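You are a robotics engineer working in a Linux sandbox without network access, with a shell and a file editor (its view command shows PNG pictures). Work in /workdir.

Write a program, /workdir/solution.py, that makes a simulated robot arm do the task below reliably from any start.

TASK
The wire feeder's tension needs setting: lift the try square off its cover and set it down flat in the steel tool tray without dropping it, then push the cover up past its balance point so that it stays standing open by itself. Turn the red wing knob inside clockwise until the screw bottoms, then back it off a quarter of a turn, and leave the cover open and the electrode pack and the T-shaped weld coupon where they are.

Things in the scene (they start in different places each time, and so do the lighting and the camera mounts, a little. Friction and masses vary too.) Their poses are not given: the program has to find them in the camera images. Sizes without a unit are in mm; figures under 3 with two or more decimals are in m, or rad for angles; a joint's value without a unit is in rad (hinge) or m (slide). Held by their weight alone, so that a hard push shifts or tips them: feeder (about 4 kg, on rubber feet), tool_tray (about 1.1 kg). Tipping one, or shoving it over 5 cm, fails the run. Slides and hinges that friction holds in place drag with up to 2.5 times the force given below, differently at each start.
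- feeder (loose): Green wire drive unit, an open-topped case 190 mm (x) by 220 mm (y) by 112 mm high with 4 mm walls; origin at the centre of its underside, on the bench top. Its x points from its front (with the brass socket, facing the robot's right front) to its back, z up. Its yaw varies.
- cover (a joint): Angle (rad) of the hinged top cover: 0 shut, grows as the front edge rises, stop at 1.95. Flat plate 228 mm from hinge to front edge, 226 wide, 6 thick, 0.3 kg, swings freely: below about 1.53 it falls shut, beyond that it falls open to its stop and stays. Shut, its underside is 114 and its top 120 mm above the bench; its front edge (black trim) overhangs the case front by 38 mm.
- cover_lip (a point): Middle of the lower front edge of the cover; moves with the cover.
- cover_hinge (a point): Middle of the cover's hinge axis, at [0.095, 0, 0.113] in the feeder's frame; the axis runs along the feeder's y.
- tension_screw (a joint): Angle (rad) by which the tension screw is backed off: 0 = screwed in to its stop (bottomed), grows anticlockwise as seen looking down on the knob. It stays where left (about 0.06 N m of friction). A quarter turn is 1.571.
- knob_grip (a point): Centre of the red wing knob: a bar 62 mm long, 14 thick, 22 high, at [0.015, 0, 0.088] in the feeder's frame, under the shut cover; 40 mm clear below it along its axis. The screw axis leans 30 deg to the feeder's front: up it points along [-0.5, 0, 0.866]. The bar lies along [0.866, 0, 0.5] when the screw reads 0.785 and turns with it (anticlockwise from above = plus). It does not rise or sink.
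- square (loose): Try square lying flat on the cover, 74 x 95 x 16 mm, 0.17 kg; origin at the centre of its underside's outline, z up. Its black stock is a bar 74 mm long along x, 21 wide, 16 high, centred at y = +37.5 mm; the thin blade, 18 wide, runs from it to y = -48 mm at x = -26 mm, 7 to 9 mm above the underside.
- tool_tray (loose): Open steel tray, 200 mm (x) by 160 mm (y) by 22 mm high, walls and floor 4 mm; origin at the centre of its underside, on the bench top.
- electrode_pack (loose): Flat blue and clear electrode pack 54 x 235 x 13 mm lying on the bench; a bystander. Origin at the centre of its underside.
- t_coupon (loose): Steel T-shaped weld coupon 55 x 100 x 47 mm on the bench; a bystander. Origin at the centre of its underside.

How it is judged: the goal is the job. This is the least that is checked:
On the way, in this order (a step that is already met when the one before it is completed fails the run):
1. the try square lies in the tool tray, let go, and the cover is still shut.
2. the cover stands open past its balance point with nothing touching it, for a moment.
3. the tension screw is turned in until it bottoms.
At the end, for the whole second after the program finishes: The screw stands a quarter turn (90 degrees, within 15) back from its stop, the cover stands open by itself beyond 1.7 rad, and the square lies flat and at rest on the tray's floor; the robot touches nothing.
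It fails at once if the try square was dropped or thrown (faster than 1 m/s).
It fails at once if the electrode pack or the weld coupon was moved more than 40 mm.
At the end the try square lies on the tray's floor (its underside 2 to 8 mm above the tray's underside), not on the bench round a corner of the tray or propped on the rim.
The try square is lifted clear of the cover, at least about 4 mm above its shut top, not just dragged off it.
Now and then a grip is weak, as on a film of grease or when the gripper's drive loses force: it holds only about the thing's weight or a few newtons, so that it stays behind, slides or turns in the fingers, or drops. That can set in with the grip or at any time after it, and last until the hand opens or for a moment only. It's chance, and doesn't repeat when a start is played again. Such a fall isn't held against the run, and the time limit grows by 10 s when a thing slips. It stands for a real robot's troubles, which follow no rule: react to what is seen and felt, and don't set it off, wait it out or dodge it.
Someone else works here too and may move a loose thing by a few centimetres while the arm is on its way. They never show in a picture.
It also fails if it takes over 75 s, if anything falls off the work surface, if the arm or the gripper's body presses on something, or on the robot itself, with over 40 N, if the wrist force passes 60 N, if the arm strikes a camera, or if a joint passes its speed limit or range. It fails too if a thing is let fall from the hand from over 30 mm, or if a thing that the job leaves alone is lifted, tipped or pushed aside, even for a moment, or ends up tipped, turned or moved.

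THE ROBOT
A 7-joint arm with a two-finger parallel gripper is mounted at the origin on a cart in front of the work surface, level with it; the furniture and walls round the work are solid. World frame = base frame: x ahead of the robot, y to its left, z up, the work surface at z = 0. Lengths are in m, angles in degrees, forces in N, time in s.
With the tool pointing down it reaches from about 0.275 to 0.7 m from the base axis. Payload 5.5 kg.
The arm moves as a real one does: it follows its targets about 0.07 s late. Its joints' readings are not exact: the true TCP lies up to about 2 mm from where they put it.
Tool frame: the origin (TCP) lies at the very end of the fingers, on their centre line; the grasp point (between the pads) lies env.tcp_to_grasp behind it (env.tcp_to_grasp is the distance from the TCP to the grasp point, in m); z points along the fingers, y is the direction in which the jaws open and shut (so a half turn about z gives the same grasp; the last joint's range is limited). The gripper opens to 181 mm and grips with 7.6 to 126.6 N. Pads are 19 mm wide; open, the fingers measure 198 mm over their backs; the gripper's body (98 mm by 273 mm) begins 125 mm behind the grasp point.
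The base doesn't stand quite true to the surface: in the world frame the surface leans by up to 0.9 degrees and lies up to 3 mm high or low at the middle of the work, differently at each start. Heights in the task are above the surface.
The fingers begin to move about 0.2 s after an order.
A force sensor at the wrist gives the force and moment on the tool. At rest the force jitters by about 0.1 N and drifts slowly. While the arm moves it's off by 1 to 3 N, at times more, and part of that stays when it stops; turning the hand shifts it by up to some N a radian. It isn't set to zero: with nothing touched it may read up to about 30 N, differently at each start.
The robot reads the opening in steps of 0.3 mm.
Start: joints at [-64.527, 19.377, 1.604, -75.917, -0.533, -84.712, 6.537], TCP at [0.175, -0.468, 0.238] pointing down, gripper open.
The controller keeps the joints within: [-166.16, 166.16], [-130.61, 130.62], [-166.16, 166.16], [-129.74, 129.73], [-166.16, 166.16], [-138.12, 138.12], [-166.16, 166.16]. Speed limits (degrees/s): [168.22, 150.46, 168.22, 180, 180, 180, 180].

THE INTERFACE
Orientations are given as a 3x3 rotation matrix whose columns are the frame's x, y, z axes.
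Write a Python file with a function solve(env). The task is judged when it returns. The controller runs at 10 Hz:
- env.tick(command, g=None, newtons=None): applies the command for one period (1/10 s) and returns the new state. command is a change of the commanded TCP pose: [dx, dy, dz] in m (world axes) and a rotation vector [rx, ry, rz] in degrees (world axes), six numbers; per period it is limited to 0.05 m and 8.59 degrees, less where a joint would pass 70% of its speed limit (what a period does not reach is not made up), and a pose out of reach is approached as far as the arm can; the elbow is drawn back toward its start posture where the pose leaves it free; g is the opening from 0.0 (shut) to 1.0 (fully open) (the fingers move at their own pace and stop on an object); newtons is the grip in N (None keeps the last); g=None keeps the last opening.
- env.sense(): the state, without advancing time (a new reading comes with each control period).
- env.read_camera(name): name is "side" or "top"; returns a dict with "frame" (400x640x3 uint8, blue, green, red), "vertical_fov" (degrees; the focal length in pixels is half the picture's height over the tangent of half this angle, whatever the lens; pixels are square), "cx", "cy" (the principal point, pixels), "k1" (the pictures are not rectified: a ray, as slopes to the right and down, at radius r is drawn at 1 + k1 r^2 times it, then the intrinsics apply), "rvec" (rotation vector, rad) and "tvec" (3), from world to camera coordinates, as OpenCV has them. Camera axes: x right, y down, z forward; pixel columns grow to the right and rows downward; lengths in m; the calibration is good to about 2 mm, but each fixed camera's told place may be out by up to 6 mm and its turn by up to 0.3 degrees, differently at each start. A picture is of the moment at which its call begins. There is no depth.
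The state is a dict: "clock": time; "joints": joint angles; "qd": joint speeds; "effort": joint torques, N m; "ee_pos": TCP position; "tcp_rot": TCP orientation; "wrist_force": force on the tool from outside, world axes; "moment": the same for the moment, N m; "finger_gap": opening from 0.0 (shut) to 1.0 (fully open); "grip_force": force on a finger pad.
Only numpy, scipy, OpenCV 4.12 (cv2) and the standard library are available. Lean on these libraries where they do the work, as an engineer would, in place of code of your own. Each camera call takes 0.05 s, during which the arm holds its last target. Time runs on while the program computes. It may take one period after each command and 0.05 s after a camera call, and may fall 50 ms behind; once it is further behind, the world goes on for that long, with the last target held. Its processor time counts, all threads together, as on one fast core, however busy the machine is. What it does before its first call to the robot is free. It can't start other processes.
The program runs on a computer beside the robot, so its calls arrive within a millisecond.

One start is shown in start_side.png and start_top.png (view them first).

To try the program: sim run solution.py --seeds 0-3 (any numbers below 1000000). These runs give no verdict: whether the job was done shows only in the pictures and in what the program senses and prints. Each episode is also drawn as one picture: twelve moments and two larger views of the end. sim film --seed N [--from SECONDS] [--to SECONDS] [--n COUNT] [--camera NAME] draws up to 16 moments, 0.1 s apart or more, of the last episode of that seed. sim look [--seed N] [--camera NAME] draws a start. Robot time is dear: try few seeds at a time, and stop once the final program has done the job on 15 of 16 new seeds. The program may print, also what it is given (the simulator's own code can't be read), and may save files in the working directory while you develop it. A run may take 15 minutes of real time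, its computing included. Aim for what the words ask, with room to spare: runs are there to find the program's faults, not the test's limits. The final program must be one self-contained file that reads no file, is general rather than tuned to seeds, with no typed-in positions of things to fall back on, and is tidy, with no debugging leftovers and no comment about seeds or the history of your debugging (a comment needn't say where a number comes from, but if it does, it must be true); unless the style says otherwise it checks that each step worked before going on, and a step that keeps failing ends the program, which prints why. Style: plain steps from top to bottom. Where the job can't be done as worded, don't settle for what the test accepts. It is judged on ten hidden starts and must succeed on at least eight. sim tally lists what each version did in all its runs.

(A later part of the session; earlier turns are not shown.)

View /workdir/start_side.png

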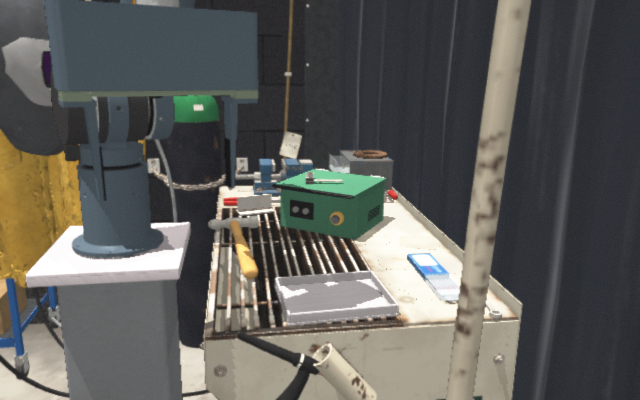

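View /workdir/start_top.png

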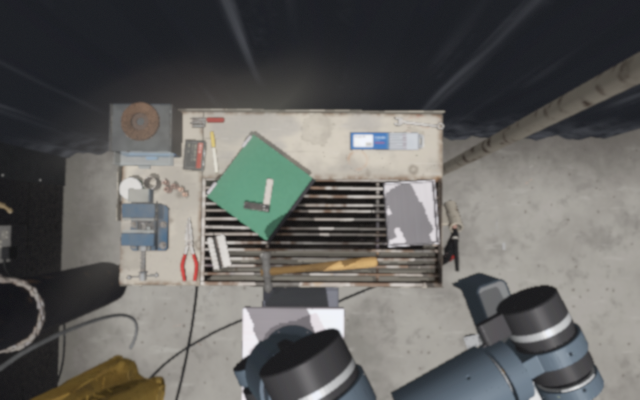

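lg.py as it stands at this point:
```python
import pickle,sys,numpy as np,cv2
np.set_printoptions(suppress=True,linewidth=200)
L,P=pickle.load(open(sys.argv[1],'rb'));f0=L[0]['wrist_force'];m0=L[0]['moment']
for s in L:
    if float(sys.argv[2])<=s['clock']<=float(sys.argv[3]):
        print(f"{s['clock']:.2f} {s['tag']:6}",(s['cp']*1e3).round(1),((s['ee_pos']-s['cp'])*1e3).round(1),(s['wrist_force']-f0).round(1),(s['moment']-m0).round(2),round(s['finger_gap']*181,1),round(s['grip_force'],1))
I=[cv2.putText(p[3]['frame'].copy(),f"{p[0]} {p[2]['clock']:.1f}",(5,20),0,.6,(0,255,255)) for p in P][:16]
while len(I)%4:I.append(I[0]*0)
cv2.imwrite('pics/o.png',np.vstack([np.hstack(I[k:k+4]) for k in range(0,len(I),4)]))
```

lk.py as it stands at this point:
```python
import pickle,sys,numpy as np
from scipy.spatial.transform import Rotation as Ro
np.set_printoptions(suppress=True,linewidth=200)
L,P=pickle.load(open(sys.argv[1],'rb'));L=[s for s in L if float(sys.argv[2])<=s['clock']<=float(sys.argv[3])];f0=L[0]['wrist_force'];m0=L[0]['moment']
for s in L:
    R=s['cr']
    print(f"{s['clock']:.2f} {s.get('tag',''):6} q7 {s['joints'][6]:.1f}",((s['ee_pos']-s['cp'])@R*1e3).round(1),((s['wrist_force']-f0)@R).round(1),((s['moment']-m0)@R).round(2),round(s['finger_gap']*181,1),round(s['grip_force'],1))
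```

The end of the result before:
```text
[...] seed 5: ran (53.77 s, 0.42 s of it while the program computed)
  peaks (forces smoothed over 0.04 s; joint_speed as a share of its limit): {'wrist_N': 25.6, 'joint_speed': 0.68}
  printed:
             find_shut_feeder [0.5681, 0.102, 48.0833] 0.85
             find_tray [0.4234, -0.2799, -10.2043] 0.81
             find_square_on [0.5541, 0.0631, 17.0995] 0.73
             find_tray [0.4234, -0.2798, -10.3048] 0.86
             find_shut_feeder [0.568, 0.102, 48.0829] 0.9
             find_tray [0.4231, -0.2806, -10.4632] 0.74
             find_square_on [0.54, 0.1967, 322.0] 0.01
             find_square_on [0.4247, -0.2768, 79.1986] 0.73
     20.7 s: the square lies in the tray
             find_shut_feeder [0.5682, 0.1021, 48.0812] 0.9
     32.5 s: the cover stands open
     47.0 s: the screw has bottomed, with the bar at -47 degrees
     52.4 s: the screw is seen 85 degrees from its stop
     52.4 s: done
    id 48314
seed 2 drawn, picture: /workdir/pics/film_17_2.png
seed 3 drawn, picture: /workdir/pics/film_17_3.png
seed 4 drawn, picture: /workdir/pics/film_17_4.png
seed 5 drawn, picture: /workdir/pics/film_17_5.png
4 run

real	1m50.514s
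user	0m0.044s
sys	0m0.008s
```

```bash
cd /workdir; python3 lg.py data/r47775.pkl 4 9.3 | cut -c1-130 | awk 'NR>18'; python3 lk.py data/r48314.pkl 36 50.3 | cut -c1-120; cat > ph.py <<'E'
import pickle,sys,numpy as np
for fn in sys.argv[1:]:
    L,P=pickle.load(open(fn,'rb'));t=0;out=[]
    import itertools
    for k,g in itertools.groupby(L,lambda s:s['tag']):
        g=list(g);out.append(f"{k}:{g[-1]['clock']-t:.1f}({max((abs(s['qd'])/[168,150,168,180,180,180,180]).max() for s in g):.2f})");t=g[-1]['clock']
    Q=np.array([s['joints'] for s in L]);print(' '.join(out),Q.min(0).round(),Q.max(0).round())
E
python3 ph.py data/r48314.pkl data/r39843.pkl data/r49542.pkl
```

View /workdir/pics/film_17_4.png

```text
5.81 pick_square [570.2  95.9 126. ] [-0.4 -0.4  0.4] [ 5.8 -0.8 -0.1] [ 0.01 -0.12 -0.1 ] 55.0 0.0
5.91 pick_square [570.2  95.9 125.4] [ 0.1 -0.3  0.8] [ 6.  -0.8  0.1] [ 0.02 -0.19 -0.11] 55.0 0.0
6.01 pick_square [570.2  95.9 124.8] [ 0.2 -0.2  0.9] [ 6.1 -1.  -0.1] [ 0.02 -0.19 -0.1 ] 55.0 0.0
6.11 pick_square [570.2  95.9 124.2] [ 0.1 -0.3  0.8] [ 6.1 -0.8 -0.2] [ 0.02 -0.18 -0.11] 55.0 0.0
6.21 pick_square [570.2  95.9 123.6] [ 0.  -0.3  0.8] [ 6.4 -0.7 -0.2] [ 0.01 -0.2  -0.1 ] 55.0 0.0
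6.31 pick_square [570.2  95.9 123. ] [ 0.  -0.3  0.7] [ 6.1 -1.2  0.1] [-0.   -0.18 -0.09] 55.0 0.0
6.41 pick_square [570.2  95.9 122.4] [ 0.1 -0.3  0.8] [ 6.4 -1.3  0.2] [ 0.01 -0.19 -0.1 ] 55.0 0.0
6.51 pick_square [570.2  95.9 121.8] [ 0.1 -0.3  0.8] [ 6.2 -1.1  0. ] [ 0.01 -0.19 -0.09] 55.0 0.0
6.61 pick_square [570.2  95.9 121.2] [ 0.1 -0.3  0.8] [ 5.1 -0.4  7.2] [-0.03  0.06 -0.12] 55.0 3.4
6.71 pick_square [570.2  95.9 121.4] [ 0.1 -0.3  0.6] [ 3.4 -1.1  7.2] [-0.16  0.56 -0.17] 55.0 3.4
6.81 pick_square [570.2  95.9 123.2] [ 0.6 -0.1 -0.8] [ 5.6 -0.8 -0.5] [-0.01 -0.16 -0.1 ] 55.0 0.0
6.91 pick_square [570.2  95.9 125. ] [ 2.2  0.5 -1. ] [ 7.2 -0.7  0.1] [ 0.03 -0.24 -0.09] 55.0 0.0
7.01 pick_square [569.4  95.6 125. ] [ 2.1  0.6 -0.1] [ 6.1 -1.2 -0.1] [-0.01 -0.13 -0.09] 55.0 0.0
7.11 pick_square [567.2  94.8 125. ] [ 3.8  1.  -0. ] [ 6.2 -1.  -0.2] [ 0.01 -0.2  -0.1 ] 55.0 0.0
7.21 pick_square [564.1  93.7 125. ] [ 3.8  0.8 -0.3] [ 6.8 -1.2  0.1] [ 0.01 -0.24 -0.09] 55.0 0.0
7.31 pick_square [561.1  92.6 125. ] [ 2.   0.3 -0.6] [ 7.2 -0.8  0.2] [-0.01 -0.18 -0.08] 55.0 0.0
7.41 pick_square [558.8  91.8 125. ] [ 1.2 -0.1  0.4] [ 6.2 -0.9 -0.3] [ 0.01 -0.16 -0.1 ] 55.0 0.0
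7.51 pick_square [558.   91.5 125. ] [ 0.6 -0.3  1.3] [ 5.9 -1.  -0. ] [ 0.02 -0.15 -0.1 ] 55.0 0.0
7.61 pick_square [558.   91.5 125. ] [ 0.3 -0.3  1.3] [ 6.2 -0.7  0. ] [ 0.01 -0.2  -0.1 ] 55.0 0.0
7.71 pick_square [558.   91.5 125. ] [ 0.  -0.3  1.4] [ 6.3 -0.8 -0.2] [ 0.03 -0.19 -0.09] 55.0 0.0
7.81 pick_square [558.   91.5 125. ] [-0.2 -0.3  1.4] [ 6.5 -0.9 -0.6] [ 0.02 -0.19 -0.09] 55.0 0.0
7.91 pick_square [558.   91.5 125. ] [-0.5 -0.5  1.5] [ 6.5 -0.5 -0.5] [ 0.02 -0.2  -0.1 ] 55.0 0.0
8.01 pick_square [558.   91.5 125. ] [-0.8 -0.6  1.5] [ 6.4 -0.5 -0.1] [ 0.02 -0.21 -0.09] 41.7 0.0
8.11 pick_square [558.   91.5 125. ] [-1.3 -0.8  0.9] [ 6.5 -2.1  0. ] [-0.16 -0.25 -0.1 ] 20.7 0.1
8.21 pick_square [558.   91.5 125. ] [-1.2 -0.8  0.8] [ 4.4  0.2 22.7] [ 0.31  0.42 -0.05] 19.7 29.9
8.31 pick_square [558.   91.5 126.6] [-1.2 -0.7 -0.7] [ 7.7 -0.7 -0.7] [-0.02 -0.34 -0.07] 19.7 30.1
8.41 pick_square [558.   91.5 131. ] [-0.7 -0.4 -3.9] [ 5.8 -0.9 -1.7] [-0.04 -0.25 -0.11] 20.0 8.2
8.51 pick_square [558.   91.5 137.5] [-1.1 -0.6 -6.2] [ 5.2 -0.7 -1.5] [ 0.02 -0.19 -0.1 ] 20.0 8.0
8.61 pick_square [558.   91.5 144.6] [-1.1 -0.7 -7.5] [ 6.5 -3.   0.5] [-0.07 -0.2  -0.07] 16.3 0.6
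8.71 pick_square [558.   91.5 151. ] [-0.5 -0.9 -5.8] [ 6.4 -0.4 -0. ] [ 0.02 -0.2  -0.09] 2.0 0.0
8.81 pick_square [558.   91.5 155.4] [ 0.3 -0.9 -2.6] [ 6.5 -0.9  0.6] [ 0.01 -0.2  -0.11] 0.3 0.0
8.91 pick_square [558.   91.5 157. ] [ 0.7 -0.8  0.1] [ 6.6 -0.6  0.8] [ 0.02 -0.21 -0.1 ] 0.3 0.0
9.01 pick_square [558.   91.5 157. ] [ 0.4 -0.6  0.9] [ 6.2 -1.2  0.1] [ 0.   -0.19 -0.1 ] 0.3 0.0
9.11 pick_square [558.   91.5 157. ] [0.1 0.3 0.8] [ 6.3 -1.2  0.4] [-0.01 -0.19 -0.08] 0.3 0.0
9.21 pick_square [558.   91.5 157. ] [-0.1  0.8  0.8] [ 6.2 -0.5  0.4] [ 0.03 -0.19 -0.08] 0.3 0.0
36.02 reach_knob q7 12.9 [-0.2 -0.5 -1. ] [0. 0. 0.] [0. 0. 0.] 96.0 0.0
36.12 reach_knob q7 12.8 [ 0.  -1.4 -2. ] [ 0.2 -0.5 -0.1] [ 0.03  0.   -0.  ] 96.0 0.0
36.22 reach_knob q7 12.8 [ 0.2 -1.7 -2.6] [ 0.3 -0.  -0.5] [ 0.01 -0.01  0.  ] 96.0 0.0
36.32 reach_knob q7 12.7 [ 0.  -1.2 -2.3] [-0.3 -0.6 -0.5] [ 0.02 -0.01 -0.  ] 96.0 0.0
36.42 reach_knob q7 12.7 [-0.1 -0.6 -1.9] [0.3 0.2 0.1] [-0.01 -0.01 -0.  ] 96.0 0.0
36.52 reach_knob q7 12.6 [-0.  -0.3 -1.8] [ 0.3  0.1 -0.6] [-0.02  0.02  0.03] 96.0 0.0
36.62 reach_knob q7 12.5 [ 0.1 -0.1 -1.9] [-0.1  0.5 -0.8] [-0.03 -0.    0.02] 96.0 0.0
36.72 reach_knob q7 12.4 [ 0.4 -0.  -2. ] [-0.1  0.5 -0.7] [0.01 0.01 0.  ] 96.0 0.0
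36.82 reach_knob q7 12.3 [ 0.5  0.2 -2. ] [ 0.2  0.7 -0.5] [-0.03  0.01 -0.  ] 96.0 0.0
36.92 reach_knob q7 12.3 [ 0.6  0.3 -1.9] [-0.2  0.4 -0.8] [-0.01 -0.02 -0.01] 96.0 0.0
37.02 reach_knob q7 12.2 [ 0.8  0.5 -1.8] [ 0.   0.4 -0.4] [-0.03 -0.01  0.  ] 96.0 0.0
37.12 reach_knob q7 12.1 [ 0.9  0.5 -1.7] [-0.1  0.1 -0.1] [-0.02 -0.02 -0.01] 96.0 0.0
37.22 reach_knob q7 12.1 [ 1.   0.6 -1.6] [-0.1  0.  -0.7] [-0.   -0.02  0.01] 96.0 0.0
37.32 reach_knob q7 12.0 [ 1.1  0.6 -1.4] [-0.4  0.3 -0.7] [-0.01 -0.04  0.  ] 96.0 0.0
37.42 reach_knob q7 12.0 [ 1.1  0.6 -1.1] [ 0.   0.4 -0.8] [-0.03 -0.01 -0.01] 96.0 0.0
37.52 reach_knob q7 12.0 [ 0.7  0.4 -0.7] [ 0.2  0.1 -0.7] [-0. -0.  0.] 96.0 0.0
37.62 reach_knob q7 12.0 [ 0.4  0.1 -0.5] [ 0.1  0.3 -0.5] [-0.01 -0.01 -0.  ] 96.0 0.0
37.72 reach_knob q7 12.0 [ 0.3  0.  -0.5] [ 0.3  0.3 -0.4] [-0.01  0.02  0.01] 96.0 0.0
37.82 centre_jaws q7 12.0 [ 0.2 -0.  -0.4] [ 0.2  0.3 -0.5] [-0.01  0.01  0.  ] 96.0 0.0
37.92 centre_jaws q7 12.0 [ 0.  -0.1 -0.3] [ 0.2  0.3 -0.4] [-0.02  0.    0.01] 96.0 0.0
38.02 centre_jaws q7 12.0 [-0.1 -0.2 -0.2] [ 0.2  0.2 -0.4] [-0.03  0.    0.01] 91.0 0.0
38.12 centre_jaws q7 12.0 [-0.2 -0.3 -0.2] [ 0.1  0.2 -0.3] [0.01 0.   0.01] 90.0 0.0
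38.22 centre_jaws q7 12.0 [-0.4 -0.4 -0.1] [ 0.1  0.2 -0.5] [ 0.   -0.01  0.02] 90.0 0.0
38.32 centre_jaws q7 12.0 [-0.5 -0.4 -0. ] [ 0.2  0.3 -0.4] [-0.02 -0.01  0.01] 90.0 0.0
38.42 centre_jaws q7 12.0 [-0.6 -0.4  0.1] [ 0.2  0.3 -0.3] [-0.02 -0.    0.01] 87.3 0.0
38.52 centre_jaws q7 12.0 [-0.7 -0.6  0.1] [ 0.2  0.3 -0.2] [-0.03  0.   -0.01] 85.0 0.0
38.62 centre_jaws q7 12.0 [-0.7 -0.6  0.1] [ 0.2  0.4 -0.3] [-0.02  0.01  0.01] 82.3 0.0
38.72 centre_jaws q7 12.0 [-0.9 -0.7  0.2] [ 0.1  0.4 -0.4] [-0.02  0.    0.  ] 80.0 0.0
38.82 centre_jaws q7 12.0 [-0.9 -0.7  0.3] [ 0.2  0.5 -0.4] [-0.02  0.01  0.  ] 77.3 0.0
38.92 centre_jaws q7 12.0 [-1.  -0.8  0.3] [-0.1  0.3 -0.3] [-0.01 -0.01  0.02] 75.0 0.0
39.02 centre_jaws q7 12.1 [-0.7 -0.6  0.2] [ 0.1  0.5 -0.2] [-0.03  0.01 -0.01] 72.3 0.0
39.12 centre_jaws q7 12.1 [-0.4  0.   0.1] [ 0.2  0.2 -0.8] [-0.02  0.01  0.01] 70.0 0.0
39.22 centre_jaws q7 12.1 [-0.1  0.3 -0. ] [ 0.1  0.2 -0.5] [0.01 0.01 0.01] 67.3 0.0
39.32 centre_jaws q7 12.1 [-0.1  0.4 -0. ] [ 0.3  0.2 -0.5] [-0.01 -0.01  0.02] 65.0 0.0
39.42 centre_jaws q7 12.1 [-0.   0.3  0. ] [-1.  -4.2 -1.2] [ 1.29 -0.35 -0.07] 62.3 2.3
39.52 centre_jaws q7 12.1 [-0.   0.   0.1] [-0.7 -2.1 -5.5] [ 0.66 -0.22 -0.07] 62.0 7.6
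39.62 reach_knob q7 12.1 [-0.1  0.   0.1] [-0.7 -2.2 -5.6] [ 0.67 -0.21 -0.08] 62.0 7.6
39.72 reach_knob q7 12.1 [0.1 0.1 0. ] [ 0.1  0.  -0.6] [0.   0.   0.01] 70.0 0.0
39.82 reach_knob q7 12.1 [ 0.3  0.3 -0. ] [-0.1  0.1 -0.3] [ 0.01 -0.01  0.01] 85.3 0.0
39.92 reach_knob q7 12.1 [ 0.4  0.5 -0.1] [-0.   0.4 -0.5] [-0.04  0.    0.  ] 94.7 0.0
40.02 reach_knob q7 12.1 [ 0.5  0.4 -0.4] [-0.1 -0.  -0.7] [ 0.03 -0.01  0.02] 96.0 0.0
40.12 reach_knob q7 12.1 [ 0.2  0.7 -0.5] [ 0.   0.2 -0.5] [-0.02 -0.01 -0.  ] 96.0 0.0
40.22 reach_knob q7 12.1 [-0.1  0.2 -0.4] [-0.1  0.2 -0.4] [ 0.   -0.01  0.  ] 96.0 0.0
40.32 reach_knob q7 10.9 [ 0.2  0.2 -0.3] [ 0.4  0.2 -0.3] [-0.01 -0.01 -0.02] 96.0 0.0
40.42 reach_knob q7 8.8 [ 0.2  0.2 -0.4] [ 0.2  0.8 -0.9] [-0.01 -0.02 -0.04] 96.0 0.0
40.52 reach_knob q7 5.6 [ 0.2  0.2 -0.4] [ 0.   0.3 -0.6] [-0.06 -0.01 -0.06] 96.0 0.0
40.62 reach_knob q7 1.5 [ 0.2  0.2 -0.4] [-0.6  0.4 -0.3] [-0.05 -0.04 -0.12] 96.0 0.0
40.72 reach_knob q7 -3.5 [ 0.1  0.2 -0.4] [ 0.4  1.3 -0.8] [-0.1  -0.08 -0.2 ] 96.0 0.0
40.82 reach_knob q7 -9.2 [ 0.2  0.2 -0.4] [-0.7  1.1 -1.2] [-0.09 -0.09 -0.27] 96.0 0.0
40.92 reach_knob q7 -15.4 [ 0.1  0.2 -0.4] [-0.2  1.6 -1. ] [-0.1  -0.15 -0.33] 96.0 0.0
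41.02 reach_knob q7 -22.1 [ 0.1  0.2 -0.5] [-1.   3.2 -0.5] [-0.12 -0.17 -0.41] 96.0 0.0
41.12 reach_knob q7 -28.9 [ 0.1  0.2 -0.5] [-1.8  1.6 -1.3] [-0.12 -0.18 -0.44] 96.0 0.0
41.22 reach_knob q7 -35.8 [ 0.2  0.2 -0.5] [-2.8  1.9  0.2] [-0.17 -0.23 -0.52] 96.0 0.0
41.32 reach_knob q7 -42.6 [ 0.1  0.2 -0.5] [-2.2  3.1 -1. ] [-0.17 -0.25 -0.58] 96.0 0.0
41.42 reach_knob q7 -49.0 [ 0.1  0.1 -0.5] [-2.5  2.1 -0.4] [-0.14 -0.31 -0.61] 96.0 0.0
41.52 reach_knob q7 -54.9 [ 0.1  0.1 -0.5] [-3.1  3.9 -0.5] [-0.18 -0.33 -0.68] 96.0 0.0
41.62 reach_knob q7 -60.1 [ 0.2  0.1 -0.5] [-3.5  3.1 -0.7] [-0.17 -0.34 -0.69] 96.0 0.0
41.72 reach_knob q7 -64.5 [ 0.2  0.1 -0.5] [-3.5  3.  -0.7] [-0.14 -0.37 -0.69] 96.0 0.0
41.82 reach_knob q7 -68.0 [ 0.2  0.1 -0.5] [-3.5  3.2 -0.3] [-0.15 -0.39 -0.72] 96.0 0.0
41.92 reach_knob q7 -70.5 [ 0.2  0.1 -0.5] [-3.5  3.1 -0.2] [-0.15 -0.41 -0.72] 96.0 0.0
42.02 reach_knob q7 -72.0 [ 0.3  0.  -0.5] [-3.3  2.8 -0.4] [-0.13 -0.36 -0.71] 96.0 0.0
42.12 reach_knob q7 -72.6 [-0.9  0.2 -0.8] [-4.3  3.5 -0.5] [-0.18 -0.43 -0.71] 96.0 0.0
42.22 reach_knob q7 -72.8 [-2.2  0.4 -1.5] [-4.5  3.2 -0.5] [-0.15 -0.46 -0.7 ] 96.0 0.0
42.32 centre_jaws q7 -73.0 [-1.4  0.5 -1.9] [-4.1  3.1 -0.5] [-0.17 -0.42 -0.71] 96.0 0.0
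42.42 centre_jaws q7 -73.2 [-0.3  0.5 -1.3] [-3.9  3.3 -0. ] [-0.16 -0.41 -0.72] 96.0 0.0
42.52 centre_jaws q7 -73.4 [-0.3  0.  -0.6] [-4.2  3.1 -0.4] [-0.14 -0.45 -0.72] 82.7 0.0
42.62 centre_jaws q7 -73.6 [-0.3  0.  -0.4] [-4.   3.  -0.4] [-0.14 -0.44 -0.72] 61.7 0.0
42.72 centre_jaws q7 -73.8 [-0.2  0.2 -0.4] [-3.9  3.1 -0.5] [-0.14 -0.43 -0.72] 45.0 0.0
42.82 centre_jaws q7 -74.0 [-0.1  0.2 -0.5] [-4.   3.  -0.4] [-0.14 -0.42 -0.71] 42.3 0.0
42.92 centre_jaws q7 -74.1 [-0.   0.3 -0.5] [-4.   3.1 -0.4] [-0.13 -0.43 -0.73] 42.0 0.0
43.02 centre_jaws q7 -74.3 [-0.   0.2 -0.5] [-4.   3.1 -0.4] [-0.15 -0.43 -0.72] 42.0 0.0
43.12 centre_jaws q7 -74.4 [ 0.   0.2 -0.5] [-4.1  3.1 -0.4] [-0.15 -0.43 -0.72] 42.0 0.0
43.22 centre_jaws q7 -74.6 [-0.1  0.3 -0.5] [-4.   3.  -0.3] [-0.16 -0.42 -0.71] 39.3 0.0
43.32 centre_jaws q7 -74.7 [ 0.   0.3 -0.5] [-4.1  3.1 -0.4] [-0.14 -0.42 -0.72] 37.0 0.0
43.42 centre_jaws q7 -74.8 [-0.   0.3 -0.5] [-4.1  3.1 -0.4] [-0.14 -0.44 -0.73] 34.3 0.0
43.52 centre_jaws q7 -75.0 [ 0.   0.3 -0.5] [-4.   3.  -0.3] [-0.16 -0.43 -0.71] 32.0 0.0
43.62 centre_jaws q7 -75.1 [ 0.   0.3 -0.5] [-4.   3.  -0.4] [-0.14 -0.43 -0.74] 29.3 0.0
43.72 centre_jaws q7 -75.2 [-0.   0.3 -0.5] [-4.   3.  -0.3] [-0.14 -0.43 -0.72] 27.0 0.0
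43.82 centre_jaws q7 -75.3 [ 0.   0.2 -0.5] [-4.1  3.  -0.3] [-0.14 -0.43 -0.72] 24.3 0.0
43.92 centre_jaws q7 -75.4 [-0.   0.2 -0.5] [-4.1  3.  -0.4] [-0.15 -0.43 -0.73] 22.0 0.0
44.02 centre_jaws q7 -75.5 [ 0.   0.3 -0.5] [-4.1  3.  -0.3] [-0.16 -0.42 -0.71] 19.3 0.0
44.12 centre_jaws q7 -75.6 [ 0.   0.2 -0.5] [-3.9  2.  -0.7] [ 0.16 -0.39 -0.74] 17.0 0.5
44.22 centre_jaws q7 -75.7 [ 0.  -0.9 -0.3] [-3.3 -2.8 -7.2] [ 1.61 -0.15 -0.76] 14.3 3.1
44.32 centre_jaws q7 -75.8 [ 0.   0.1 -0.4] [-4.1  1.9 -4.4] [ 0.39 -0.4  -0.83] 14.0 7.6
44.42 turn_bar q7 -75.9 [-0.  -0.  -0.5] [-2.6  8.7  6.8] [-1.42  0.06 -0.82] 14.0 24.9
44.52 turn_bar q7 -76.0 [-0.2 -0.2 -0.6] [-3.9  3.5 -0.7] [-0.16 -0.42 -0.71] 22.0 0.0
44.62 turn_bar q7 -76.0 [-0.2  0.  -0.5] [-5.9 -0.2 -2.7] [ 0.94 -0.99 -0.78] 14.0 24.9
44.72 turn_bar q7 -76.1 [-0.2  0.1 -0.5] [-4.9 -1.3 -9.2] [ 1.27 -0.71 -0.8 ] 14.0 24.9
44.82 turn_bar q7 -75.2 [-0.1  0.1 -0.5] [-8.2  1.7 -5.2] [ 0.55 -1.74 -0.85] 14.0 25.0
44.92 turn_bar q7 -72.6 [-0.2  0.1 -0.5] [-4.8 -1.1 -4.7] [ 1.12 -0.78 -0.88] 14.0 25.0
45.02 turn_bar q7 -69.9 [-0.2  0.1 -0.5] [-5.2 -1.3 -8.5] [ 1.24 -0.91 -0.86] 14.0 25.0
45.12 turn_bar q7 -67.2 [-0.2  0.  -0.4] [-5.4 -1.  -8.4] [ 1.12 -1.05 -0.84] 14.0 25.0
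45.22 turn_bar q7 -64.5 [-0.2  0.1 -0.5] [-5.9 -1.3 -8.5] [ 1.07 -1.07 -0.83] 14.0 25.0
45.32 turn_bar q7 -61.8 [-0.2  0.1 -0.5] [-5.3 -0.5 -8. ] [ 1.06 -1.18 -0.83] 14.0 25.0
45.42 turn_bar q7 -59.0 [-0.2  0.1 -0.5] [-5.1  0.1 -8.6] [ 1.05 -1.22 -0.81] 14.0 25.0
45.52 turn_bar q7 -56.3 [-0.2  0.  -0.5] [-5.7 -0.8 -8.6] [ 1.02 -1.26 -0.77] 14.0 25.0
45.62 turn_bar q7 -53.5 [-0.2  0.  -0.5] [-5.5 -0.7 -8.4] [ 0.99 -1.32 -0.78] 14.0 25.0
45.72 turn_bar q7 -50.8 [-0.1  0.  -0.5] [-5.2 -0.1 -9.4] [ 0.96 -1.35 -0.76] 14.0 25.0
45.82 turn_bar q7 -48.0 [-0.2  0.  -0.5] [-5.8 -0.2 -9. ] [ 0.94 -1.41 -0.73] 14.0 25.0
45.92 turn_bar q7 -45.2 [-0.1 -0.  -0.5] [-5.5 -0.4 -9.5] [ 0.9  -1.49 -0.73] 14.0 25.0
46.02 turn_bar q7 -42.4 [-0.2  0.  -0.5] [-5.4 -0.5 -8.7] [ 0.83 -1.53 -0.7 ] 14.0 25.0
46.12 turn_bar q7 -39.6 [-0.2  0.  -0.5] [-5.8 -1.3 -9.1] [ 0.82 -1.56 -0.67] 14.0 25.0
46.22 turn_bar q7 -36.8 [-0.2 -0.  -0.5] [-5.2 -0.5 -9.6] [ 0.75 -1.59 -0.65] 14.0 25.0
46.32 turn_bar q7 -34.0 [-0.2  0.  -0.5] [-5.4 -0.  -9.6] [ 0.71 -1.64 -0.62] 14.0 25.0
46.42 turn_bar q7 -31.2 [-0.2  0.  -0.5] [-5.4 -0.4 -8.7] [ 0.6  -1.62 -1.01] 14.0 25.5
46.52 turn_bar q7 -30.2 [-0.3  0.1 -0.5] [-5.6 -5.6 -9.4] [ 2.05 -1.52 -0.95] 14.3 25.6
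46.62 turn_bar q7 -31.0 [-0.1 -0.1 -0.3] [ -9.3   3.2 -18.6] [-0.32 -2.53 -0.8 ] 14.0 25.1
46.72 turn_bar q7 -31.0 [ 0.1 -0.1 -0.1] [ -8.6   0.5 -24.2] [ 0.43 -2.32 -0.79] 14.0 25.1
46.82 turn_bar q7 -31.0 [ 0.2 -0.8  0.4] [-1.4  2.2 -0.6] [-0.13 -0.19 -0.44] 25.7 0.0
46.92 turn_bar q7 -30.9 [ 1.1 -0.6  0.8] [-0.9  2.5  0.3] [-0.16 -0.15 -0.43] 29.3 0.0
47.02 turn_bar q7 -30.8 [ 2.2 -0.6  0.5] [-0.8  2.5 -0.3] [-0.17 -0.12 -0.43] 30.0 0.0
47.12 turn_bar q7 -30.7 [ 1.5 -0.3 -0.1] [-1.4  2.3 -0.6] [-0.15 -0.16 -0.42] 30.0 0.0
47.22 turn_bar q7 -30.6 [ 1.1  0.  -0.5] [-1.4  2.3 -0. ] [-0.16 -0.17 -0.41] 30.0 0.0
47.32 turn_bar q7 -30.5 [ 0.9  0.1 -0.6] [-1.1  2.1 -0.1] [-0.16 -0.16 -0.42] 16.7 0.0
47.42 turn_bar q7 -30.5 [ 0.8 -0.1 -0.6] [ 0.1 -0.1 -2.2] [ 0.51  0.21 -0.68] 14.0 24.9
47.52 turn_bar q7 -30.4 [ 0.8 -0.1 -0.6] [ 0.8 -0.6 -2.8] [ 0.67  0.38 -0.68] 14.0 24.9
47.62 turn_bar q7 -32.0 [ 0.9  0.1 -0.6] [ 2.9 -6.4 -6.7] [ 2.45  1.24 -0.31] 14.0 24.8
47.72 turn_bar q7 -35.9 [ 0.9 -0.  -0.5] [ 1.5 -0.2 -7.3] [ 0.71  0.63 -0.32] 14.0 24.8
47.82 turn_bar q7 -40.0 [ 0.9 -0.  -0.6] [ 1.4  0.6 -1.6] [ 0.63  0.78 -0.37] 14.0 24.8
47.92 turn_bar q7 -44.1 [ 0.9  0.  -0.6] [ 2.2 -0.2 -2.8] [ 0.81  0.92 -0.41] 14.0 24.8
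48.02 turn_bar q7 -48.2 [ 0.9  0.  -0.6] [ 2.  -0.1 -3.2] [ 0.78  0.98 -0.45] 14.0 24.8
48.12 turn_bar q7 -52.4 [ 0.9  0.1 -0.6] [ 2.1  0.1 -2.7] [ 0.74  1.06 -0.46] 14.0 24.8
48.22 turn_bar q7 -56.5 [ 0.9  0.1 -0.6] [ 2.1  0.4 -3.6] [ 0.7   1.12 -0.49] 14.0 24.8
48.32 turn_bar q7 -60.7 [ 0.9  0.1 -0.6] [ 1.9  0.7 -4.5] [ 0.67  1.16 -0.5 ] 14.0 24.8
48.42 turn_bar q7 -64.8 [ 0.8  0.2 -0.6] [ 0.8  0.7 -3.6] [ 0.58  1.21 -0.54] 14.0 24.7
48.52 turn_bar q7 -69.0 [ 0.9  0.2 -0.6] [ 1.3  0.4 -4.8] [ 0.56  1.23 -0.56] 14.0 24.7
48.62 turn_bar q7 -73.2 [ 0.9  0.2 -0.6] [ 2.1  1.  -5. ] [ 0.47  1.3  -0.55] 14.0 24.7
48.72 turn_bar q7 -77.4 [ 0.9  0.3 -0.6] [ 1.6  1.8 -4.6] [ 0.39  1.35 -0.57] 14.0 24.7
48.82 turn_bar q7 -81.7 [ 0.8  0.2 -0.5] [ 1.1  2.2 -5.6] [ 0.32  1.36 -0.58] 14.0 24.7
48.92 turn_bar q7 -85.9 [ 0.8  0.3 -0.5] [-0.1  1.7 -4.9] [ 0.25  1.39 -0.59] 14.0 24.9
49.02 turn_bar q7 -90.1 [ 0.8  0.3 -0.6] [ 1.4  1.4 -5. ] [ 0.2   1.34 -0.53] 14.0 24.9
49.12 turn_bar q7 -94.4 [ 0.7  0.3 -0.5] [ 1.5  2.4 -5.2] [ 0.09  1.32 -0.58] 14.0 24.9
49.22 turn_bar q7 -98.7 [ 0.7  0.4 -0.6] [ 0.8  2.3 -5. ] [ 0.02  1.35 -0.53] 14.0 24.9
49.32 turn_bar q7 -102.9 [ 0.7  0.4 -0.5] [ 0.8  2.2 -5.4] [-0.05  1.36 -0.53] 14.0 24.9
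49.42 turn_bar q7 -107.2 [ 0.7  0.4 -0.5] [ 0.4  3.3 -6.5] [-0.15  1.38 -0.51] 14.0 24.9
49.52 turn_bar q7 -111.5 [ 0.7  0.4 -0.5] [-0.6  2.9 -5.8] [-0.24  1.34 -0.49] 14.0 24.9
49.62 turn_bar q7 -113.9 [ 0.8  0.4 -0.5] [-5.   1.5 -5. ] [ 0.12 -0.1  -0.53] 14.0 25.0
49.72 turn_bar q7 -114.3 [ 0.6  0.3 -0.6] [ 6.1 10.1  2. ] [-2.23  2.97 -0.51] 14.0 25.0
49.82 turn_bar q7 -114.5 [ 0.2 -0.2 -0.9] [ 5.6 15.5  0.5] [-3.63  2.9  -0.58] 14.0 25.0
49.92 turn_bar q7 -114.7 [-0.1 -0.6 -1.2] [ 4.4 12.9  3.1] [-2.97  2.64 -0.56] 14.0 25.0
50.02 turn_bar q7 -114.9 [-0.3 -0.7 -1.4] [2.5 7.1 7.9] [-1.3   2.11 -0.55] 14.0 25.0
50.12 turn_bar q7 -115.1 [-1.7 -1.5 -1.8] [-5.8  1.7 -0.6] [ 0.05 -0.58 -0.62] 25.7 0.0
50.22 turn_bar q7 -115.3 [-1.8 -0.6 -1.8] [-6.   2.  -0.8] [ 0.   -0.58 -0.61] 29.3 0.0
pick_square:9.2(0.21) carry_square:3.4(0.42) set_square_down:6.1(0.06) stow_square:2.1(0.66) open_cover:10.1(0.68) stand_back:1.7(0.16) reach_knob:5.2(0.48) centre_jaws:1.8(0.01) reach_knob:2.7(0.38) centre_jaws:2.1(0.03) turn_bar:6.0(0.24) set_tension:0.9(0.13) stand_back:1.2(0.20) [ -65.   -5.  -22. -114.  -10.  -85. -129.] [ 13.  30.  26. -76.  52. -36.  15.]
pick_square:9.2(0.22) carry_square:8.6(0.44) set_square_down:6.0(0.06) stow_square:2.3(0.57) open_cover:10.1(0.70) stand_back:1.7(0.15) reach_knob:4.9(0.51) centre_jaws:1.6(0.04) reach_knob:2.7(0.38) centre_jaws:1.8(0.03) turn_bar:6.7(0.24) set_tension:0.9(0.14) stand_back:1.2(0.20) [ -65.   -6.  -27. -115.   -9.  -85. -132.] [ 13.  35.  25. -76.  52. -35.  13.]
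pick_square:9.4(0.22) carry_square:3.2(0.38) set_square_down:6.3(0.06) stow_square:2.4(0.59) open_cover:10.1(0.70) stand_back:1.7(0.18) reach_knob:5.2(0.48) centre_jaws:1.7(0.02) reach_knob:2.7(0.39) centre_jaws:1.9(0.03) turn_bar:5.9(0.24) set_tension:0.9(0.14) stand_back:1.2(0.23) [ -65.   -4.  -24. -113.   -7.  -85. -134.] [ 10.  37.  25. -76.  47. -46.   7.]
```

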